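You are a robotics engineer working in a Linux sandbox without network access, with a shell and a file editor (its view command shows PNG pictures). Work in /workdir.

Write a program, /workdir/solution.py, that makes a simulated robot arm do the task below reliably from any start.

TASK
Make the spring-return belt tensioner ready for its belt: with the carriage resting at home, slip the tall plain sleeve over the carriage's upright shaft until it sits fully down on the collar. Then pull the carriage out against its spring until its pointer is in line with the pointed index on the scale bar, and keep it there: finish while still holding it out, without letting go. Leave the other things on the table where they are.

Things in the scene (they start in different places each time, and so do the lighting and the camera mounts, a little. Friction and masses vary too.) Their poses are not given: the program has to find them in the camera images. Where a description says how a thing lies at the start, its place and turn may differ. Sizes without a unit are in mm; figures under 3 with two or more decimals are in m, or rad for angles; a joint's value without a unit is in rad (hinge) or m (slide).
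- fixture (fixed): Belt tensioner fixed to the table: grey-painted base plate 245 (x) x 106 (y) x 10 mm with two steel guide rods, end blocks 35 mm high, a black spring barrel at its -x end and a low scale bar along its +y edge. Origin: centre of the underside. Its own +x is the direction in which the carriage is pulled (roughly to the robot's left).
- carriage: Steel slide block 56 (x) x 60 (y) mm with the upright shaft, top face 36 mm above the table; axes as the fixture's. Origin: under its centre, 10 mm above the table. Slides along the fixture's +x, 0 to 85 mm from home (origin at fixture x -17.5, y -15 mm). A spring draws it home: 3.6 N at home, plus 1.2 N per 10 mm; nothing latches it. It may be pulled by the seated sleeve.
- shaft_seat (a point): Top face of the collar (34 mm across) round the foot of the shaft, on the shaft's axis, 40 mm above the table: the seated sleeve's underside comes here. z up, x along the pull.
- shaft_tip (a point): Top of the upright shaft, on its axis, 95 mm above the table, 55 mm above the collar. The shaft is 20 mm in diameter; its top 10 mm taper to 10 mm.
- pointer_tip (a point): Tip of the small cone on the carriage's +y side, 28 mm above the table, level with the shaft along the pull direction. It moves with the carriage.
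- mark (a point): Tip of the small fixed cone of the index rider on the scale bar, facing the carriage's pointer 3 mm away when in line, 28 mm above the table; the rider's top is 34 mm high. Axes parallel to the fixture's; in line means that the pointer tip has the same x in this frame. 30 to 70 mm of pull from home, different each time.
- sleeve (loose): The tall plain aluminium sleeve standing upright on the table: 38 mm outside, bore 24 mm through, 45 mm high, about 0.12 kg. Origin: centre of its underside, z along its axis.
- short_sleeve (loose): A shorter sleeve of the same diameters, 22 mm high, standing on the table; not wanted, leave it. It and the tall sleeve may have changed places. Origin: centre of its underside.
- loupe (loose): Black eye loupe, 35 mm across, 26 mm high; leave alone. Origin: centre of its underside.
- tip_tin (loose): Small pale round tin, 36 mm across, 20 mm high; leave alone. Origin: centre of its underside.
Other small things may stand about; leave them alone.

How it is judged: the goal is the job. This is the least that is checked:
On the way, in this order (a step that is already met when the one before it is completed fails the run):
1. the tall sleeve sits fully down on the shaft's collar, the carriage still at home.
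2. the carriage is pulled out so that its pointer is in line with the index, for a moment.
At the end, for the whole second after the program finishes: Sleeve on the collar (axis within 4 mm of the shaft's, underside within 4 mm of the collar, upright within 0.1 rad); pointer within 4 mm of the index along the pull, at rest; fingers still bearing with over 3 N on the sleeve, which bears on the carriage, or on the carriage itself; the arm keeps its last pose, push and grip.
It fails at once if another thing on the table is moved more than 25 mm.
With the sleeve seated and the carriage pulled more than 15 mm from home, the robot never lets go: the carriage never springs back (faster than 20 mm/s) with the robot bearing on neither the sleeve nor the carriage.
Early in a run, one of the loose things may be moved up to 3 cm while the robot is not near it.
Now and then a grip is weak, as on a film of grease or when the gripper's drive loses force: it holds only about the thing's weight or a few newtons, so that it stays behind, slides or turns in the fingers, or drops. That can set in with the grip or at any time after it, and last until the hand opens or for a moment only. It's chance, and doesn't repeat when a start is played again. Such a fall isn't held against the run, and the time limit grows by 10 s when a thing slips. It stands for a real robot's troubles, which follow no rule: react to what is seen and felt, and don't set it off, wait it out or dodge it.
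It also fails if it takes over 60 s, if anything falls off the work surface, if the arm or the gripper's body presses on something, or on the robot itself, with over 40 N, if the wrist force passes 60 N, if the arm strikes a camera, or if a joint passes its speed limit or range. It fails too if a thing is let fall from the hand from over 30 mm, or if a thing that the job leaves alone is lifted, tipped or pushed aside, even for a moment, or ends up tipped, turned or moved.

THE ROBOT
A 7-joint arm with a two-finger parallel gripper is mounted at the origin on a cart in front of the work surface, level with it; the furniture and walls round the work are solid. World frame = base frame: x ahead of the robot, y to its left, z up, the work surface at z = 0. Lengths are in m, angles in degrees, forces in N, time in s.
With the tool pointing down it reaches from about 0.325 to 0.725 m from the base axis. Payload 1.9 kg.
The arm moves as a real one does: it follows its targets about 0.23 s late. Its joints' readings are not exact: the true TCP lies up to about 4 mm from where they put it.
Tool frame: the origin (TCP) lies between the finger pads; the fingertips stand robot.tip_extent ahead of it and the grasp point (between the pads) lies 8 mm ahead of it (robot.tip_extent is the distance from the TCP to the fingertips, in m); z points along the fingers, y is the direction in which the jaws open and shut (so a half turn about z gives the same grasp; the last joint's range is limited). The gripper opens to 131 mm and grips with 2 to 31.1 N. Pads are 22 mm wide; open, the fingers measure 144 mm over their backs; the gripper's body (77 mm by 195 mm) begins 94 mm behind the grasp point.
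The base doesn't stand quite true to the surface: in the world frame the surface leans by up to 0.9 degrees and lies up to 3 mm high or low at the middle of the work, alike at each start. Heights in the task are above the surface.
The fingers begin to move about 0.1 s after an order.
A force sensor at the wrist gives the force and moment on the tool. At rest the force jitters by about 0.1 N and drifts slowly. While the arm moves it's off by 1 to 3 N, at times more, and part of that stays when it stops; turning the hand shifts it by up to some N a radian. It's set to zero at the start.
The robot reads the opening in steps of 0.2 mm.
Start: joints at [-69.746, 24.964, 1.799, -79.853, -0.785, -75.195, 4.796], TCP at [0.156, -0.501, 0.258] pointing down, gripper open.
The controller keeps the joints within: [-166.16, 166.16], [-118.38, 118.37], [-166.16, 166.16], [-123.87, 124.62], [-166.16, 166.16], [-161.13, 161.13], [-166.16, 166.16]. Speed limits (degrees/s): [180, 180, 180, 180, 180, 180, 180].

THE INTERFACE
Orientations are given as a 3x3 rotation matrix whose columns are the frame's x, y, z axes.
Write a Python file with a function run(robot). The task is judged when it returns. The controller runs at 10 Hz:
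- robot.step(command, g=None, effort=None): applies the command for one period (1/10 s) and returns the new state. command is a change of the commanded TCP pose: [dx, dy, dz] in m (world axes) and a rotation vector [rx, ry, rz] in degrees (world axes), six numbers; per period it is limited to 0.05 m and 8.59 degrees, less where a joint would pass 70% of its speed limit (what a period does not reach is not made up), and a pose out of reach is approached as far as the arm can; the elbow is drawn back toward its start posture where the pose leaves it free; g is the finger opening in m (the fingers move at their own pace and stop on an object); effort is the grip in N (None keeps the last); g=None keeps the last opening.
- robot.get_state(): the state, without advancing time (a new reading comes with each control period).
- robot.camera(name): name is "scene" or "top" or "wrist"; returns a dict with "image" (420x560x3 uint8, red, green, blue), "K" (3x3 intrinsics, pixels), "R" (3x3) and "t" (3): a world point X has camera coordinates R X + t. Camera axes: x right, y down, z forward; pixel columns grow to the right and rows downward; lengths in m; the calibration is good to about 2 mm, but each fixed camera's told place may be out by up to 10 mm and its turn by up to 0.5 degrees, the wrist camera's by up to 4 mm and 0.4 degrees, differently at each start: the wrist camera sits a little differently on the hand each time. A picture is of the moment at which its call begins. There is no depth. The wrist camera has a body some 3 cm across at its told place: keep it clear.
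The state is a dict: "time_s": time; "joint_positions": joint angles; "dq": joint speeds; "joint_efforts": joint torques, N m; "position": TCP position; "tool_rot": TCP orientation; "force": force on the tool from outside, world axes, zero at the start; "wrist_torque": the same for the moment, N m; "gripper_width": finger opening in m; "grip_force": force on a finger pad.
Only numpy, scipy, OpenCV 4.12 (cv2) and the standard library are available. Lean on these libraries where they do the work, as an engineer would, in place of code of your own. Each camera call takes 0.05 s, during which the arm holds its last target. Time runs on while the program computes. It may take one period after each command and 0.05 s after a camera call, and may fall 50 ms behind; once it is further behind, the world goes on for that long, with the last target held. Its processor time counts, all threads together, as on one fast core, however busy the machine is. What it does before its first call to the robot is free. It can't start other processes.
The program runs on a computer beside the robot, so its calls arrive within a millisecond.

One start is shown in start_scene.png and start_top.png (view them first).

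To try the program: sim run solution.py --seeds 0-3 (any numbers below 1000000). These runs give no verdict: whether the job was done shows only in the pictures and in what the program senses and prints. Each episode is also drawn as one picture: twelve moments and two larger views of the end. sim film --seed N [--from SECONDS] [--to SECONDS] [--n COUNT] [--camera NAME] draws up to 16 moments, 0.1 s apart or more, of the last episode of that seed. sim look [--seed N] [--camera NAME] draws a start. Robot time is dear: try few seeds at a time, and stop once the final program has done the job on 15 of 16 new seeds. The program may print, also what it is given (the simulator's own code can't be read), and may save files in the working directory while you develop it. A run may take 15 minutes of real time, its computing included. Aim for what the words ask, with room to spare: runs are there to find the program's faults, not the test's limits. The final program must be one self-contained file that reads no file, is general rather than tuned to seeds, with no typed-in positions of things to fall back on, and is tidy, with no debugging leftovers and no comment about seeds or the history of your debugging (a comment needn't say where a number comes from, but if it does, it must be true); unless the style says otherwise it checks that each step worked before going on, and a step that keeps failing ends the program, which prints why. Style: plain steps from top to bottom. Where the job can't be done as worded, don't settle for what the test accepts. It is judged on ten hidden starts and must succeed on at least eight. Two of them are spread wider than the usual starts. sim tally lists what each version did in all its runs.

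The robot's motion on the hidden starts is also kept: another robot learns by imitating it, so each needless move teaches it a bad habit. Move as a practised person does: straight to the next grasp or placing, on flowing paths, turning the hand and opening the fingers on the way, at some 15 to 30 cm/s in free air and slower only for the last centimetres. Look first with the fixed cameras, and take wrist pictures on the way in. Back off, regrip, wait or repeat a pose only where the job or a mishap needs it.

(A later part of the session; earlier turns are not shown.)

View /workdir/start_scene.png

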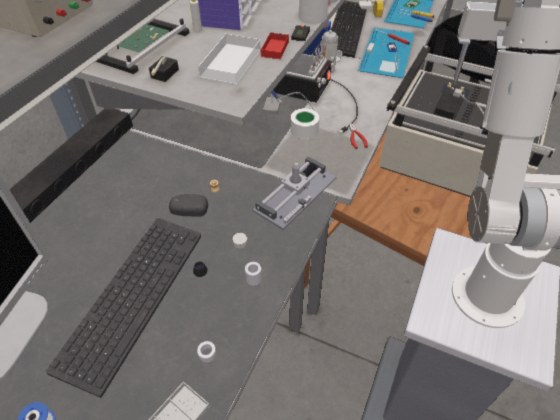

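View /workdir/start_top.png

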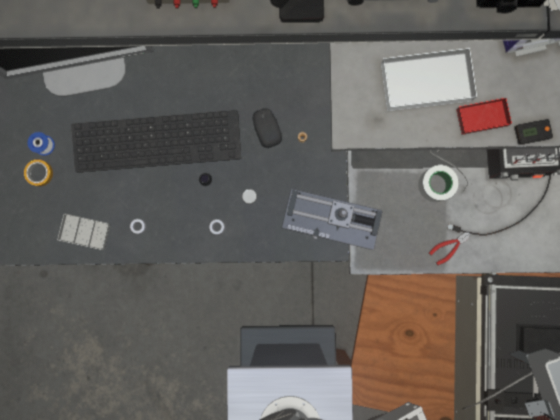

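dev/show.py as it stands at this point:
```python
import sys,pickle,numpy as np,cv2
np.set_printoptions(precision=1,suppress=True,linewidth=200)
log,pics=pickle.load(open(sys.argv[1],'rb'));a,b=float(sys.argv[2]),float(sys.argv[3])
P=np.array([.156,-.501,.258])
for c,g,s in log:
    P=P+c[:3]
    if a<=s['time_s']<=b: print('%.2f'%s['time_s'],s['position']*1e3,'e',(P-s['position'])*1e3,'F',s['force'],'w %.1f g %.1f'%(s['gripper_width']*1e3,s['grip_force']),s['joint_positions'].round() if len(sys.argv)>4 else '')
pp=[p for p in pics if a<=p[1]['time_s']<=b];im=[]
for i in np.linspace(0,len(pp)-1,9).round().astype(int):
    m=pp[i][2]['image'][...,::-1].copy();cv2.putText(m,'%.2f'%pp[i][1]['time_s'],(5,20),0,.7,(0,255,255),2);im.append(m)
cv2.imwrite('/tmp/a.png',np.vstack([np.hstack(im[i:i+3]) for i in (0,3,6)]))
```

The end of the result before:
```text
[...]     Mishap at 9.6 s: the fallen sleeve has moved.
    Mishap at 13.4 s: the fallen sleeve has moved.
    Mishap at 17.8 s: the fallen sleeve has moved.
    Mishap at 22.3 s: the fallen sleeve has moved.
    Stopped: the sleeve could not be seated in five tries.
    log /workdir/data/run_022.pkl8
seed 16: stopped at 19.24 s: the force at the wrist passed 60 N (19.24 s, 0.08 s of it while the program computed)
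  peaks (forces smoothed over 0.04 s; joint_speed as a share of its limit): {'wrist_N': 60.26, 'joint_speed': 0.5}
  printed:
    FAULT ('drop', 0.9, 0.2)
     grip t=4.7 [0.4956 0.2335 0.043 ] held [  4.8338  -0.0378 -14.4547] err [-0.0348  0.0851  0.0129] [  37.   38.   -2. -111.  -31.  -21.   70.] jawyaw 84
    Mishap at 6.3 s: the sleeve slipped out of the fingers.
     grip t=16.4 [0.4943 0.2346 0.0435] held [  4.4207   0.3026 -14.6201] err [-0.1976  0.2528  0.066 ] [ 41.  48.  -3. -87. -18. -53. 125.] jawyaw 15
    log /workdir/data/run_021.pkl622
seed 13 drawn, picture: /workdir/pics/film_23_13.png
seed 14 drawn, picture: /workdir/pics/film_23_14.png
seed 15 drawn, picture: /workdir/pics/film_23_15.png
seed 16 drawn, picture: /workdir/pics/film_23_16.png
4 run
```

```bash
cd /workdir; python3 dev/show.py data/run_020* 6.2 13 >/dev/null; cp /tmp/a.png /tmp/b.png; python3 dev/show.py data/run_021* 6 20 j; python3 dev/show.py data/run_019* 9 12 | cut -c1-110;  python3 dev/show.py data/run_021* 17.5 20 >/dev/null
```

View /tmp/a.png

View /tmp/b.png

View /workdir/pics/film_23_15.png

```text
6.08 [510.   36.4 131.6] e [  2.1 -67.7   6.3] F [-0.3 -0.4  0.1] w 43.1 g 0.0 [   9.   21.    3. -115.  -14.  -28.   30.]
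6.23 [511.6  -5.4 135.8] e [  3.2 -67.6   6.6] F [ 0.1 -0.8  0.1] w 19.7 g 0.0 [   2.   20.    5. -114.  -12.  -29.   22.]
6.33 [513.9 -32.3 139. ] e [ -0.6 -10.8   0.4] F [ 1.9 -0.5  1.1] w 3.2 g 0.0 [  -2.   20.    6. -114.  -10.  -29.   16.]
6.43 [513.1 -47.6 140.2] e [ 0.2  4.5 -0.7] F [ 0.1 -1.6  0.3] w 0.4 g 0.0 [  -4.   20.    5. -113.   -9.  -29.   14.]
6.53 [513.9 -44.  140.5] e [-0.5  0.9 -1. ] F [0.5 0.4 0.1] w 13.7 g 0.0 [  -4.   20.    5. -113.   -8.  -29.   13.]
6.63 [513.6 -43.6 140.3] e [-0.2  0.5 -0.9] F [ 0.2  0.1 -0.2] w 34.2 g 0.0 [  -3.   20.    5. -113.   -8.  -29.   13.]
6.73 [513.4 -43.  139.7] e [-0.1 -0.1 -0.3] F [ 0.5  0.1 -0. ] w 55.1 g 0.0 [  -3.   20.    4. -113.   -7.  -29.   13.]
6.83 [513.4 -43.  139.3] e [-0.  -0.1  0.1] F [ 0.5 -0.   0.1] w 61.1 g 0.0 [  -3.   20.    4. -113.   -7.  -29.   13.]
6.98 [513.2 -43.1 139.2] e [ 0.1 -0.  13.8] F [0.4 0.2 0.1] w 62.0 g 0.0 [  -2.   20.    4. -113.   -7.  -29.   12.]
7.13 [513.  -43.4 145.5] e [ 0.4  0.4 32.4] F [ 0.3  0.7 -0.3] w 85.4 g 0.0 [  -2.   20.    4. -111.   -6.  -33.   12.]
7.28 [514.3 -43.6 162.6] e [-1.   0.6 29. ] F [ 0.3 -0.2  0.2] w 117.1 g 0.0 [  -3.   20.    4. -107.   -5.  -39.   10.]
7.43 [514.5 -43.6 179.3] e [-1.2  0.6 19.8] F [ 0.8 -0.   0.3] w 129.5 g 0.0 [  -4.   20.    5. -103.   -4.  -46.   10.]
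7.58 [514.2 -43.6 191.3] e [0.7 9.5 4.5] F [-0.2 -0.4  0.4] w 129.9 g 0.0 [  -4.   20.    5. -100.   -4.  -50.    9.]
7.68 [514.7 -41.  194.5] e [ 1.8 15.5 -4.6] F [0.6 0.1 0.3] w 116.7 g 0.0 [ -3.  20.   5. -99.  -4. -52.  12.]
7.78 [515.6 -34.7 193.1] e [ 2.5 17.6 -9.4] F [ 0.2 -0.2 -0.1] w 102.5 g 0.0 [ -2.  21.   4. -98.  -4. -53.  17.]
7.88 [516.8 -27.1 189. ] e [  2.7  18.3 -11.6] F [ 0.6 -0.6  0.4] w 100.4 g 0.0 [  0.  22.   3. -97.  -4. -54.  24.]
7.98 [518.2 -18.9 183.6] e [  2.8  18.3 -12.6] F [ 0.1 -0.6 -0.1] w 100.0 g 0.0 [  2.  23.   2. -96.  -3. -54.  31.]
8.08 [519.6 -10.7 177.5] e [  2.9  18.2 -13. ] F [-0.   0.3 -0.7] w 100.0 g 0.0 [  4.  25.   1. -95.  -3. -55.  38.]
8.18 [521.1  -2.4 171.1] e [  2.9  18.1 -13.2] F [ 0.6 -0.6  1.1] w 100.0 g 0.0 [  6.  26.  -1. -94.  -2. -56.  45.]
8.28 [522.6   5.8 164.6] e [  2.8  18.  -13.2] F [-0.5 -0.5  0.7] w 100.0 g 0.0 [  7.  28.  -2. -93.  -1. -56.  52.]
8.38 [524.   14.  157.9] e [  2.6  16.4 -12. ] F [ 0.7 -0.7  0.9] w 100.0 g 0.0 [  9.  29.  -3. -91.  -0. -57.  59.]
8.48 [525.3  21.7 151.5] e [ 2.1 13.4 -9.4] F [-0.2  0.1 -0.6] w 100.0 g 0.0 [ 10.  31.  -4. -90.   1. -57.  66.]
8.58 [526.4  28.3 146.1] e [ 1.6 10.1 -6.7] F [-0.4  0.4 -0.2] w 100.0 g 0.0 [ 11.  32.  -4. -89.   2. -58.  71.]
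8.68 [527.3  33.3 141.9] e [ 1.   6.2 -3.4] F [ 0.2  0.  -0.1] w 100.0 g 0.0 [ 11.  33.  -5. -89.   2. -58.  75.]
8.83 [527.8  38.5 138. ] e [ 1.1  1.5 -9.4] F [ 0.2 -0.3  0.1] w 100.0 g 0.0 [ 12.  33.  -5. -88.   3. -59.  78.]
8.93 [528.2  42.5 134.3] e [  1.2  -3.2 -15.5] F [0.2 0.7 0.5] w 86.7 g 0.0 [ 10.  34.  -4. -87.   5. -59.  77.]
9.03 [528.   40.8 126.1] e [  1.8  -2.5 -17.2] F [0.3 0.8 0.5] w 67.7 g 0.0 [  5.  35.  -1. -86.   9. -61.  74.]
9.13 [528.   39.5 116.2] e [  2.1  -2.  -17.2] F [-0.5  1.   0.8] w 62.6 g 0.0 [ -0.  37.   2. -85.  12. -63.  69.]
9.23 [528.3  38.  105.8] e [  2.   -1.  -16.7] F [-0.9  0.2 -0.6] w 62.0 g 0.0 [ -6.  39.   5. -83.  16. -66.  64.]
9.33 [528.8  37.   95.5] e [  1.8  -0.5 -16.6] F [-0.8 -0.2  0.6] w 62.0 g 0.0 [-11.  42.   8. -81.  19. -70.  60.]
9.43 [529.4  36.2  84.8] e [  1.3  -0.1 -20.9] F [-0.1  0.9  0.1] w 62.0 g 0.0 [-15.  46.  11. -78.  22. -73.  56.]
9.53 [529.8  33.8  72.4] e [  1.    2.1 -22.7] F [0.4 0.6 0. ] w 62.0 g 0.0 [-19.  50.  14. -76.  24. -76.  54.]
9.63 [529.9  32.4  59.5] e [  1.    3.3 -19.8] F [ 0.1 -0.3 -0.7] w 62.0 g 0.0 [-21.  53.  15. -74.  24. -78.  52.]
9.73 [530.2  33.1  48.5] e [  0.7   2.6 -15.8] F [-0.6  0.4 -0.6] w 62.0 g 0.0 [-22.  55.  16. -73.  25. -78.  51.]
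9.83 [530.   34.3  40.2] e [  0.9   1.4 -12.4] F [ 0.1 -0.2 -0.3] w 62.0 g 0.0 [-23.  56.  17. -73.  25. -78.  50.]
9.93 [530.7  35.5  34.4] e [ 0.1  0.2 -9.6] F [0.1 0.2 0.2] w 62.0 g 0.0 [-23.  57.  17. -73.  24. -77.  50.]
10.03 [530.9  35.7  29.7] e [-0.   0.  -4.9] F [ 0.2  0.5 -0.5] w 62.0 g 0.0 [-23.  57.  17. -73.  24. -77.  50.]
10.13 [531.   35.6  26.8] e [-0.1  0.1 -2. ] F [-0.   0.4 -0.5] w 62.0 g 0.0 [-23.  57.  17. -73.  24. -77.  50.]
10.23 [531.4  35.5  25.7] e [-0.5  0.2 -0.9] F [-0.4  0.2 -0.5] w 62.0 g 0.0 [-23.  57.  18. -73.  24. -76.  50.]
10.33 [531.6  35.3  25.2] e [-0.8  0.4 -0.4] F [-0.1  0.2 -0.2] w 48.7 g 0.0 [-23.  57.  18. -73.  24. -76.  50.]
10.43 [531.5  35.3  25. ] e [-0.7  0.4 -0.2] F [0.1 0.3 0.3] w 36.3 g 29.7 [-23.  57.  18. -73.  24. -76.  50.]
10.53 [531.5  35.3  24.9] e [-0.6  0.4  5.8] F [0.2 0.1 0.7] w 36.3 g 29.7 [-24.  57.  18. -73.  24. -76.  50.]
10.63 [530.8  35.1  25.1] e [ 0.   0.6 17.7] F [-0.   0.1 -2.5] w 36.3 g 29.7 [-24.  57.  18. -73.  23. -76.  50.]
10.73 [529.6  35.1  30.7] e [ 1.2  0.6 29.2] F [-0.3  0.3 -2.8] w 36.3 g 29.7 [-24.  57.  18. -73.  23. -77.  50.]
10.83 [530.6  35.1  42.7] e [ 0.2  0.6 30.9] F [-0.3  0.  -1.6] w 36.3 g 29.7 [-24.  56.  19. -73.  24. -78.  51.]
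10.93 [531.4  35.1  56.7] e [-0.5  0.6 18.1] F [-0.4  0.9 -0.9] w 36.3 g 29.7 [-24.  54.  19. -73.  24. -79.  51.]
11.03 [531.8  35.   66.6] e [-1.   0.7 15.4] F [ 0.1  0.3 -1.6] w 36.3 g 29.7 [-24.  53.  19. -73.  24. -79.  52.]
11.13 [530.5  34.5  72.4] e [ 0.3  1.2 22.7] F [-0.3  0.1 -2.2] w 36.3 g 29.7 [-24.  53.  19. -74.  24. -79.  53.]
11.23 [530.1  34.3  81. ] e [ 0.7  1.4 33.3] F [-0.4  0.7 -1.8] w 36.3 g 29.7 [-23.  51.  18. -75.  23. -79.  54.]
11.33 [530.   34.4  93.7] e [-0.8 10.3 41.6] F [ 0.7  0.9 -3.7] w 36.3 g 29.7 [-21.  48.  17. -76.  22. -77.  55.]
11.43 [529.5  36.8 110.1] e [-4.1 28.7 36. ] F [ 0.4 -0.6 -2.8] w 36.3 g 29.7 [-18.  44.  15. -78.  20. -75.  58.]
11.53 [528.2  47.5 126.4] e [-6.9 40.8 24.5] F [ 1.2 -0.1 -1.9] w 36.3 g 29.7 [-13.  40.  13. -80.  17. -73.  63.]
11.63 [524.7  65.5 137.9] e [-7.6 46.2 15.1] F [-0.5 -1.  -2.1] w 36.3 g 29.7 [ -7.  36.  11. -83.  14. -70.  69.]
11.73 [520.   86.  144.7] e [-7.2 49.2  8.7] F [ 0.8 -1.  -1.8] w 36.3 g 29.7 [  0.  34.   8. -85.   9. -67.  76.]
11.83 [515.1 107.8 148.2] e [-6.5 50.8  4.5] F [ 0.6 -0.5 -0.9] w 36.3 g 29.7 [  8.  32.   6. -86.   4. -64.  84.]
11.93 [510.2 130.3 149.5] e [-5.8 51.7  1.3] F [ 0.3  1.2 -1.4] w 36.3 g 29.7 [ 16.  32.   3. -87.  -2. -63.  93.]
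12.03 [505.8 153.3 149.7] e [-5.6 51.9 -2.6] F [-0.7  0.5 -1. ] w 36.3 g 29.7 [ 24.  33.   1. -87.  -7. -63. 102.]
12.13 [501.3 176.3 147.4] e [-5.1 51.  -8.1] F [-0.2 -0.6 -1.8] w 36.3 g 29.7 [ 31.  35.  -1. -86. -13. -65. 110.]
12.23 [497.8 199.4 143.1] e [ -3.9  40.3 -22.3] F [-0.3  0.6 -0.3] w 36.3 g 29.7 [ 38.  39.  -3. -84. -18. -68. 118.]
12.33 [494.8 219.7 133.2] e [ -0.9  20.  -35.5] F [0.1 0.5 0.9] w 36.3 g 29.7 [ 44.  43.  -4. -81. -22. -71. 124.]
12.43 [492.3 232.6 116.3] e [  1.7   7.1 -38.5] F [-0.5  0.  -1. ] w 36.3 g 29.7 [ 48.  48.  -5. -78. -26. -74. 130.]
12.53 [489.6 239.3  95.6] e [  4.3   0.4 -34.1] F [-0.2 -0.8 -1.3] w 36.3 g 29.7 [ 51.  53.  -6. -77. -28. -76. 134.]
12.63 [489.4 241.6  78.1] e [  4.6  -1.9 -27.9] F [-0.7 -0.1 -2.3] w 36.3 g 29.7 [ 52.  56.  -6. -76. -30. -76. 136.]
12.73 [489.6 241.6  63.8] e [  4.3  -1.9 -21.6] F [ 0.3 -0.7 -1.9] w 36.3 g 29.7 [ 53.  58.  -7. -75. -30. -76. 138.]
12.83 [490.7 241.4  52.7] e [  3.3  -1.7 -16.1] F [-0.4  0.4 -1.6] w 36.3 g 29.7 [ 53.  59.  -7. -75. -31. -75. 139.]
12.93 [492.5 240.3  45.1] e [  1.5  -0.6 -12.5] F [ 0.2  0.7 -1.5] w 36.3 g 29.7 [ 53.  60.  -7. -75. -31. -75. 140.]
13.03 [493.2 239.8  39.1] e [ 0.7 -0.1 -7.2] F [-0.1 -0.5 -1.3] w 36.3 g 29.7 [ 53.  61.  -7. -75. -31. -74. 140.]
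13.13 [493.4 239.7  35. ] e [ 0.5  0.  -3.1] F [-0.3 -0.2 -1.4] w 36.3 g 29.7 [ 53.  62.  -7. -75. -31. -74. 140.]
13.23 [493.8 239.6  33.2] e [ 0.1  0.1 -2. ] F [ 0.2  0.2 -1. ] w 36.3 g 29.7 [ 53.  62.  -7. -75. -31. -74. 140.]
13.33 [494.1 239.6  32.2] e [-0.1  0.1 -1.7] F [-0.3 -0.2 -1.1] w 36.3 g 29.7 [ 53.  62.  -7. -75. -31. -74. 140.]
13.43 [494.2 239.6  31.3] e [-0.3  0.1 -1.6] F [ 0.2  0.  -1.1] w 36.3 g 29.7 [ 53.  62.  -7. -75. -31. -74. 140.]
13.53 [494.1 239.5  30.4] e [-0.2  0.2 -1.3] F [ 0.4 -0.2 -0.6] w 36.3 g 29.7 [ 53.  62.  -7. -75. -31. -74. 140.]
13.63 [494.  239.5  29.6] e [-0.1  0.2 -1.2] F [-0.1 -0.1 -0.6] w 36.3 g 29.7 [ 53.  62.  -8. -75. -31. -73. 140.]
13.73 [494.  239.5  28.8] e [-0.1  0.2 -1.2] F [ 0.2 -0.1 -0.7] w 36.3 g 29.7 [ 53.  62.  -8. -75. -31. -73. 140.]
13.83 [494.  239.5  28.1] e [-0.1  0.2 -1.1] F [ 0.1 -0.2 -1. ] w 36.3 g 29.7 [ 53.  62.  -8. -75. -31. -73. 140.]
13.93 [494.  239.4  27.4] e [-0.   0.2 -1.1] F [-0.  -0.2 -1.3] w 36.3 g 29.7 [ 53.  62.  -8. -75. -31. -73. 140.]
14.03 [494.  239.4  26.6] e [-0.   0.3 -1.1] F [ 0.  -0.2 -1.1] w 36.3 g 29.7 [ 53.  63.  -8. -75. -31. -73. 140.]
14.13 [493.9 239.4  25.9] e [-0.   0.3 -1.1] F [-0.3 -0.3 -1. ] w 36.3 g 29.7 [ 53.  63.  -8. -75. -31. -73. 140.]
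14.23 [494.  239.3  25.5] e [-0.1  0.4 -1.4] F [-0.1 -0.2 -0.2] w 36.3 g 29.7 [ 53.  63.  -8. -75. -31. -73. 140.]
14.33 [494.2 239.2  25.5] e [-0.3  0.5 -2. ] F [-0.8  0.2  1.2] w 36.3 g 29.7 [ 53.  63.  -8. -75. -31. -73. 140.]
14.43 [494.4 239.1  25.4] e [-0.5  0.6 -1.9] F [-1.2  0.3  3.2] w 36.3 g 29.7 [ 53.  63.  -8. -74. -31. -73. 140.]
14.53 [494.1 239.3  23.4] e [-0.2  0.4  0. ] F [-0.5  0.   0.3] w 49.6 g 0.0 [ 53.  63.  -8. -74. -31. -73. 140.]
14.63 [494.1 239.2  23.1] e [-0.1  0.5  0.3] F [-0.  -0.   0.4] w 60.3 g 0.0 [ 53.  63.  -8. -74. -31. -73. 140.]
14.73 [494.  239.5  22.8] e [ 0.2 -0.5  6.6] F [-0.1 -0.2  0.4] w 61.9 g 0.0 [ 53.  63.  -8. -74. -31. -73. 140.]
14.83 [492.5 240.2  22.6] e [ 2.  -2.7 18.8] F [-0.4  0.6 -0.1] w 62.0 g 0.0 [ 53.  62.  -8. -75. -30. -72. 140.]
14.93 [492.5 239.5  28.3] e [ 2.4 -3.5 25. ] F [ 0.1 -0.3  0.2] w 62.0 g 0.0 [ 52.  60.  -7. -77. -29. -70. 138.]
15.03 [494.1 237.2  38.8] e [ 1.1 -2.2 22.9] F [-1.   0.3 -0. ] w 62.0 g 0.0 [ 50.  56.  -7. -79. -27. -67. 136.]
15.13 [495.6 234.5  50. ] e [-0.2 -0.3 17.6] F [-0.6 -0.1  0.8] w 62.0 g 0.0 [ 47.  52.  -6. -82. -25. -64. 133.]
15.23 [496.1 232.9  58.9] e [-0.6  0.8 12.8] F [-0.4 -0.1  0.7] w 62.0 g 0.0 [ 45.  49.  -5. -83. -22. -62. 130.]
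15.33 [496.4 231.9  65.8] e [-0.9  1.7  7.2] F [-0.4  0.1  0.7] w 62.0 g 0.0 [ 43.  47.  -4. -85. -20. -61. 127.]
15.43 [497.  231.1  70.5] e [-1.4  2.3 -4.7] F [-0.2 -0.6  0.8] w 62.0 g 0.0 [ 41.  45.  -3. -85. -19. -60. 126.]
15.58 [495.9 232.7  67.8] e [ -1.5   1.9 -22.3] F [-0.3 -0.2  0.6] w 62.0 g 0.0 [ 40.  45.  -3. -86. -18. -58. 124.]
15.73 [494.9 234.3  55.1] e [ -0.5   0.3 -21.1] F [ 0. -0.  0.] w 62.0 g 0.0 [ 40.  45.  -2. -87. -18. -57. 124.]
15.88 [493.9 234.3  41. ] e [  0.4   0.3 -12.6] F [-0.2  0.   0.6] w 62.0 g 0.0 [ 40.  47.  -3. -87. -18. -55. 125.]
16.03 [494.1 234.3  32.5] e [ 0.3  0.3 -4.1] F [-0.1 -0.1  0.2] w 62.0 g 0.0 [ 40.  47.  -3. -87. -18. -54. 125.]
16.13 [494.2 234.3  30. ] e [ 0.1  0.3 -1.5] F [ 0.1 -0.1  0.4] w 62.0 g 0.0 [ 40.  48.  -3. -87. -18. -54. 125.]
16.23 [494.6 234.3  29.1] e [-0.3  0.3 -0.7] F [ 0.1 -0.1  0.4] w 62.0 g 0.0 [ 40.  48.  -3. -87. -18. -54. 125.]
16.33 [494.5 234.3  28.6] e [-0.2  0.3 -0.1] F [-0.  -0.3  0.2] w 48.7 g 0.0 [ 41.  48.  -3. -87. -18. -54. 125.]
16.43 [494.5 234.3  28.4] e [-0.2  0.3  0.1] F [ 0.2 -0.1  0.8] w 36.3 g 30.0 [ 41.  48.  -3. -87. -18. -53. 125.]
16.58 [494.5 234.3  28.4] e [-0.2  0.3 13.6] F [ 0.4 -0.2  0.9] w 36.3 g 30.0 [ 41.  48.  -3. -87. -18. -53. 125.]
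16.73 [492.6 233.7  33.4] e [ 1.8  0.9 35.5] F [-0.1 -0.5 -2.4] w 36.3 g 29.9 [ 41.  47.  -3. -87. -17. -54. 125.]
16.88 [494.7 234.3  54.2] e [  0.7 -16.3  45.6] F [ 0.9 -0.6 -1.6] w 36.3 g 29.9 [ 41.  46.  -3. -87. -17. -56. 124.]
17.03 [496.2 226.8  81.9] e [  1.9 -49.3  28.3] F [ 0.5  0.5 -0.4] w 36.3 g 29.9 [ 40.  42.  -3. -88. -18. -57. 120.]
17.18 [498.1 199.9 101.3] e [  2.8 -63.8  16.1] F [-0.7 -0.3 -0.3] w 36.3 g 29.9 [ 38.  38.  -3. -92. -19. -55. 113.]
17.33 [501.2 161.9 113.2] e [  2.4 -67.2  10.2] F [ 0.5 -1.1 -0.8] w 36.3 g 29.9 [ 35.  35.  -4. -97. -20. -51. 105.]
17.48 [504.1 121.  121.1] e [  2.3 -67.9   7.6] F [-0.8  0.4 -0.6] w 36.3 g 29.9 [  31.   31.   -4. -101.  -21.  -46.   96.]
17.63 [506.8  78.7 127.4] e [  2.4 -67.2   6. ] F [ 0.5 -0.9 -1.1] w 36.3 g 29.9 [  26.   28.   -4. -105.  -22.  -42.   86.]
17.78 [509.3  37.1 132.6] e [  2.7 -67.3   5.4] F [ 0.7 -0.4 -0.7] w 36.3 g 29.9 [  20.   26.   -4. -109.  -22.  -38.   74.]
17.93 [511.2  -2.  136.9] e [  3.5 -69.9   5.6] F [ 0.4 -1.6 -0.5] w 36.3 g 29.9 [  13.   23.   -2. -111.  -21.  -35.   62.]
18.08 [513.1 -37.7 140.5] e [  4.4 -75.8   6. ] F [-1.3 -1.4 -1.3] w 36.3 g 29.9 [   5.   22.    1. -112.  -19.  -33.   49.]
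18.23 [514.8 -71.1 143.5] e [  5.1 -79.9   6.3] F [ 1.6 -1.2 -1.7] w 36.3 g 29.9 [  -3.   21.    4. -112.  -16.  -32.   37.]
18.38 [ 516.4 -103.4  145.8] e [  5.6 -77.7   5.6] F [ 1.2 -0.6 -0.2] w 36.3 g 29.9 [ -11.   20.    8. -111.  -13.  -32.   24.]
18.53 [ 518.5 -134.8  148.6] e [  4.3 -59.7  -7.4] F [ 0.2 -0.8 -1. ] w 36.3 g 29.9 [ -18.   20.   11. -110.  -10.  -33.   13.]
18.68 [ 519.3 -156.3  144.4] e [  3.6 -38.2 -15.8] F [ 0.4  0.2 -1.4] w 36.3 g 29.9 [ -22.   21.   12. -109.   -8.  -33.    6.]
18.83 [ 520.7 -163.9  134.6] e [  2.2 -30.7 -18. ] F [-0.2  0.2 -1.7] w 36.3 g 29.9 [ -23.   23.   12. -109.   -8.  -31.    4.]
18.98 [ 521.6 -166.1  121.7] e [  1.3 -28.4 -17. ] F [ 0.  0. -2.] w 36.3 g 29.9 [ -23.   24.   11. -109.   -7.  -29.    3.]
19.13 [ 522.6 -166.2  112.8] e [  0.3 -28.3 -20.2] F [-9.9  7.4 21.3] w 36.3 g 40.3 [ -22.   25.   10. -110.   -7.  -28.    3.]
9.07 [ 558.4 -266.2   69.9] e [ 0.4 -0.  -0.9] F [-0.1  0.3 -1.2] w 36.3 g 29.9 
9.17 [ 558.7 -266.5   69.5] e [ 0.1  0.2 -1.2] F [ 0.1  0.2 -0. ] w 36.3 g 29.9 
9.27 [ 559.2 -266.7   69.5] e [-0.4  0.4 -1.9] F [-0.8  0.6  2.5] w 36.3 g 29.9 
9.47 [ 560.  -267.    69.5] e [-2.6  7.6 -1.8] F [-1.2  0.9  6.8] w 36.3 g 29.9 
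9.62 [ 559.9 -265.4   68.6] e [-5.4 19.7 -0.7] F [-0.  -1.2  3.9] w 36.5 g 2.0 
9.77 [ 557.5 -256.8   68.4] e [-6.  25.8 -0.4] F [ 1.4 -3.7  2.5] w 47.2 g 2.0 
9.92 [ 554.3 -241.5   68.4] e [-5.8 25.2 -0.4] F [ 0.3 -2.9  3. ] w 78.2 g 2.0 
10.07 [ 551.  -226.6   68.3] e [-5.6 24.9 -0.3] F [ 0.8 -3.7  3.7] w 109.0 g 1.9 
10.22 [ 547.9 -212.6   68.1] e [-5.6 25.6  0. ] F [ 0.4 -4.   4.7] w 131.2 g 2.4 
10.37 [ 544.9 -198.5   68. ] e [-5.7 26.2  0.2] F [ 1.9 -5.8  0.7] w 131.2 g 3.3 
10.52 [ 541.9 -184.9   67.9] e [-4.5 21.1  0.3] F [ 3.4 -7.9 -0.3] w 131.2 g 4.2 
10.67 [ 539.4 -174.5   67.9] e [-2.6 14.1  0.3] F [ 3.6 -8.6 -1.9] w 131.2 g 4.7 
10.82 [ 537.9 -168.5   67.9] e [-1.3  9.2  0.1] F [ 4.2 -9.2 -2.1] w 131.2 g 5.0 
10.97 [ 537.4 -165.8   67.9] e [-0.8  6.8 -0. ] F [ 4.3 -9.3 -1.8] w 131.2 g 5.2 
11.12 [ 537.2 -164.8   67.9] e [-0.7  6.  -0.1] F [ 4.4 -9.6 -1.9] w 131.2 g 5.2 
11.27 [ 537.1 -164.4   67.8] e [-0.7  5.9 -0.2] F [ 4.3 -9.6 -2. ] w 131.2 g 5.2 
11.42 [ 537.1 -164.1   67.9] e [-0.7  5.8 -0.4] F [ 4.2 -9.7 -2.2] w 131.2 g 5.2 
11.57 [ 537.  -163.9   67.9] e [-0.6  5.8 -0.6] F [  4.1 -10.   -1.8] w 131.2 g 5.3 
11.72 [ 536.9 -163.6   67.9] e [-0.6  5.7 -0.7] F [ 4.1 -9.8 -2. ] w 131.2 g 5.3 
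11.87 [ 536.8 -163.5   67.9] e [-0.5  5.6 -0.8] F [ 4.  -9.6 -1.9] w 131.2 g 5.3 
11.97 [ 536.8 -163.5   67.9] e [-0.5  5.6 -0.8] F [ 4.4 -9.9 -1.8] w 131.2 g 5.3
```

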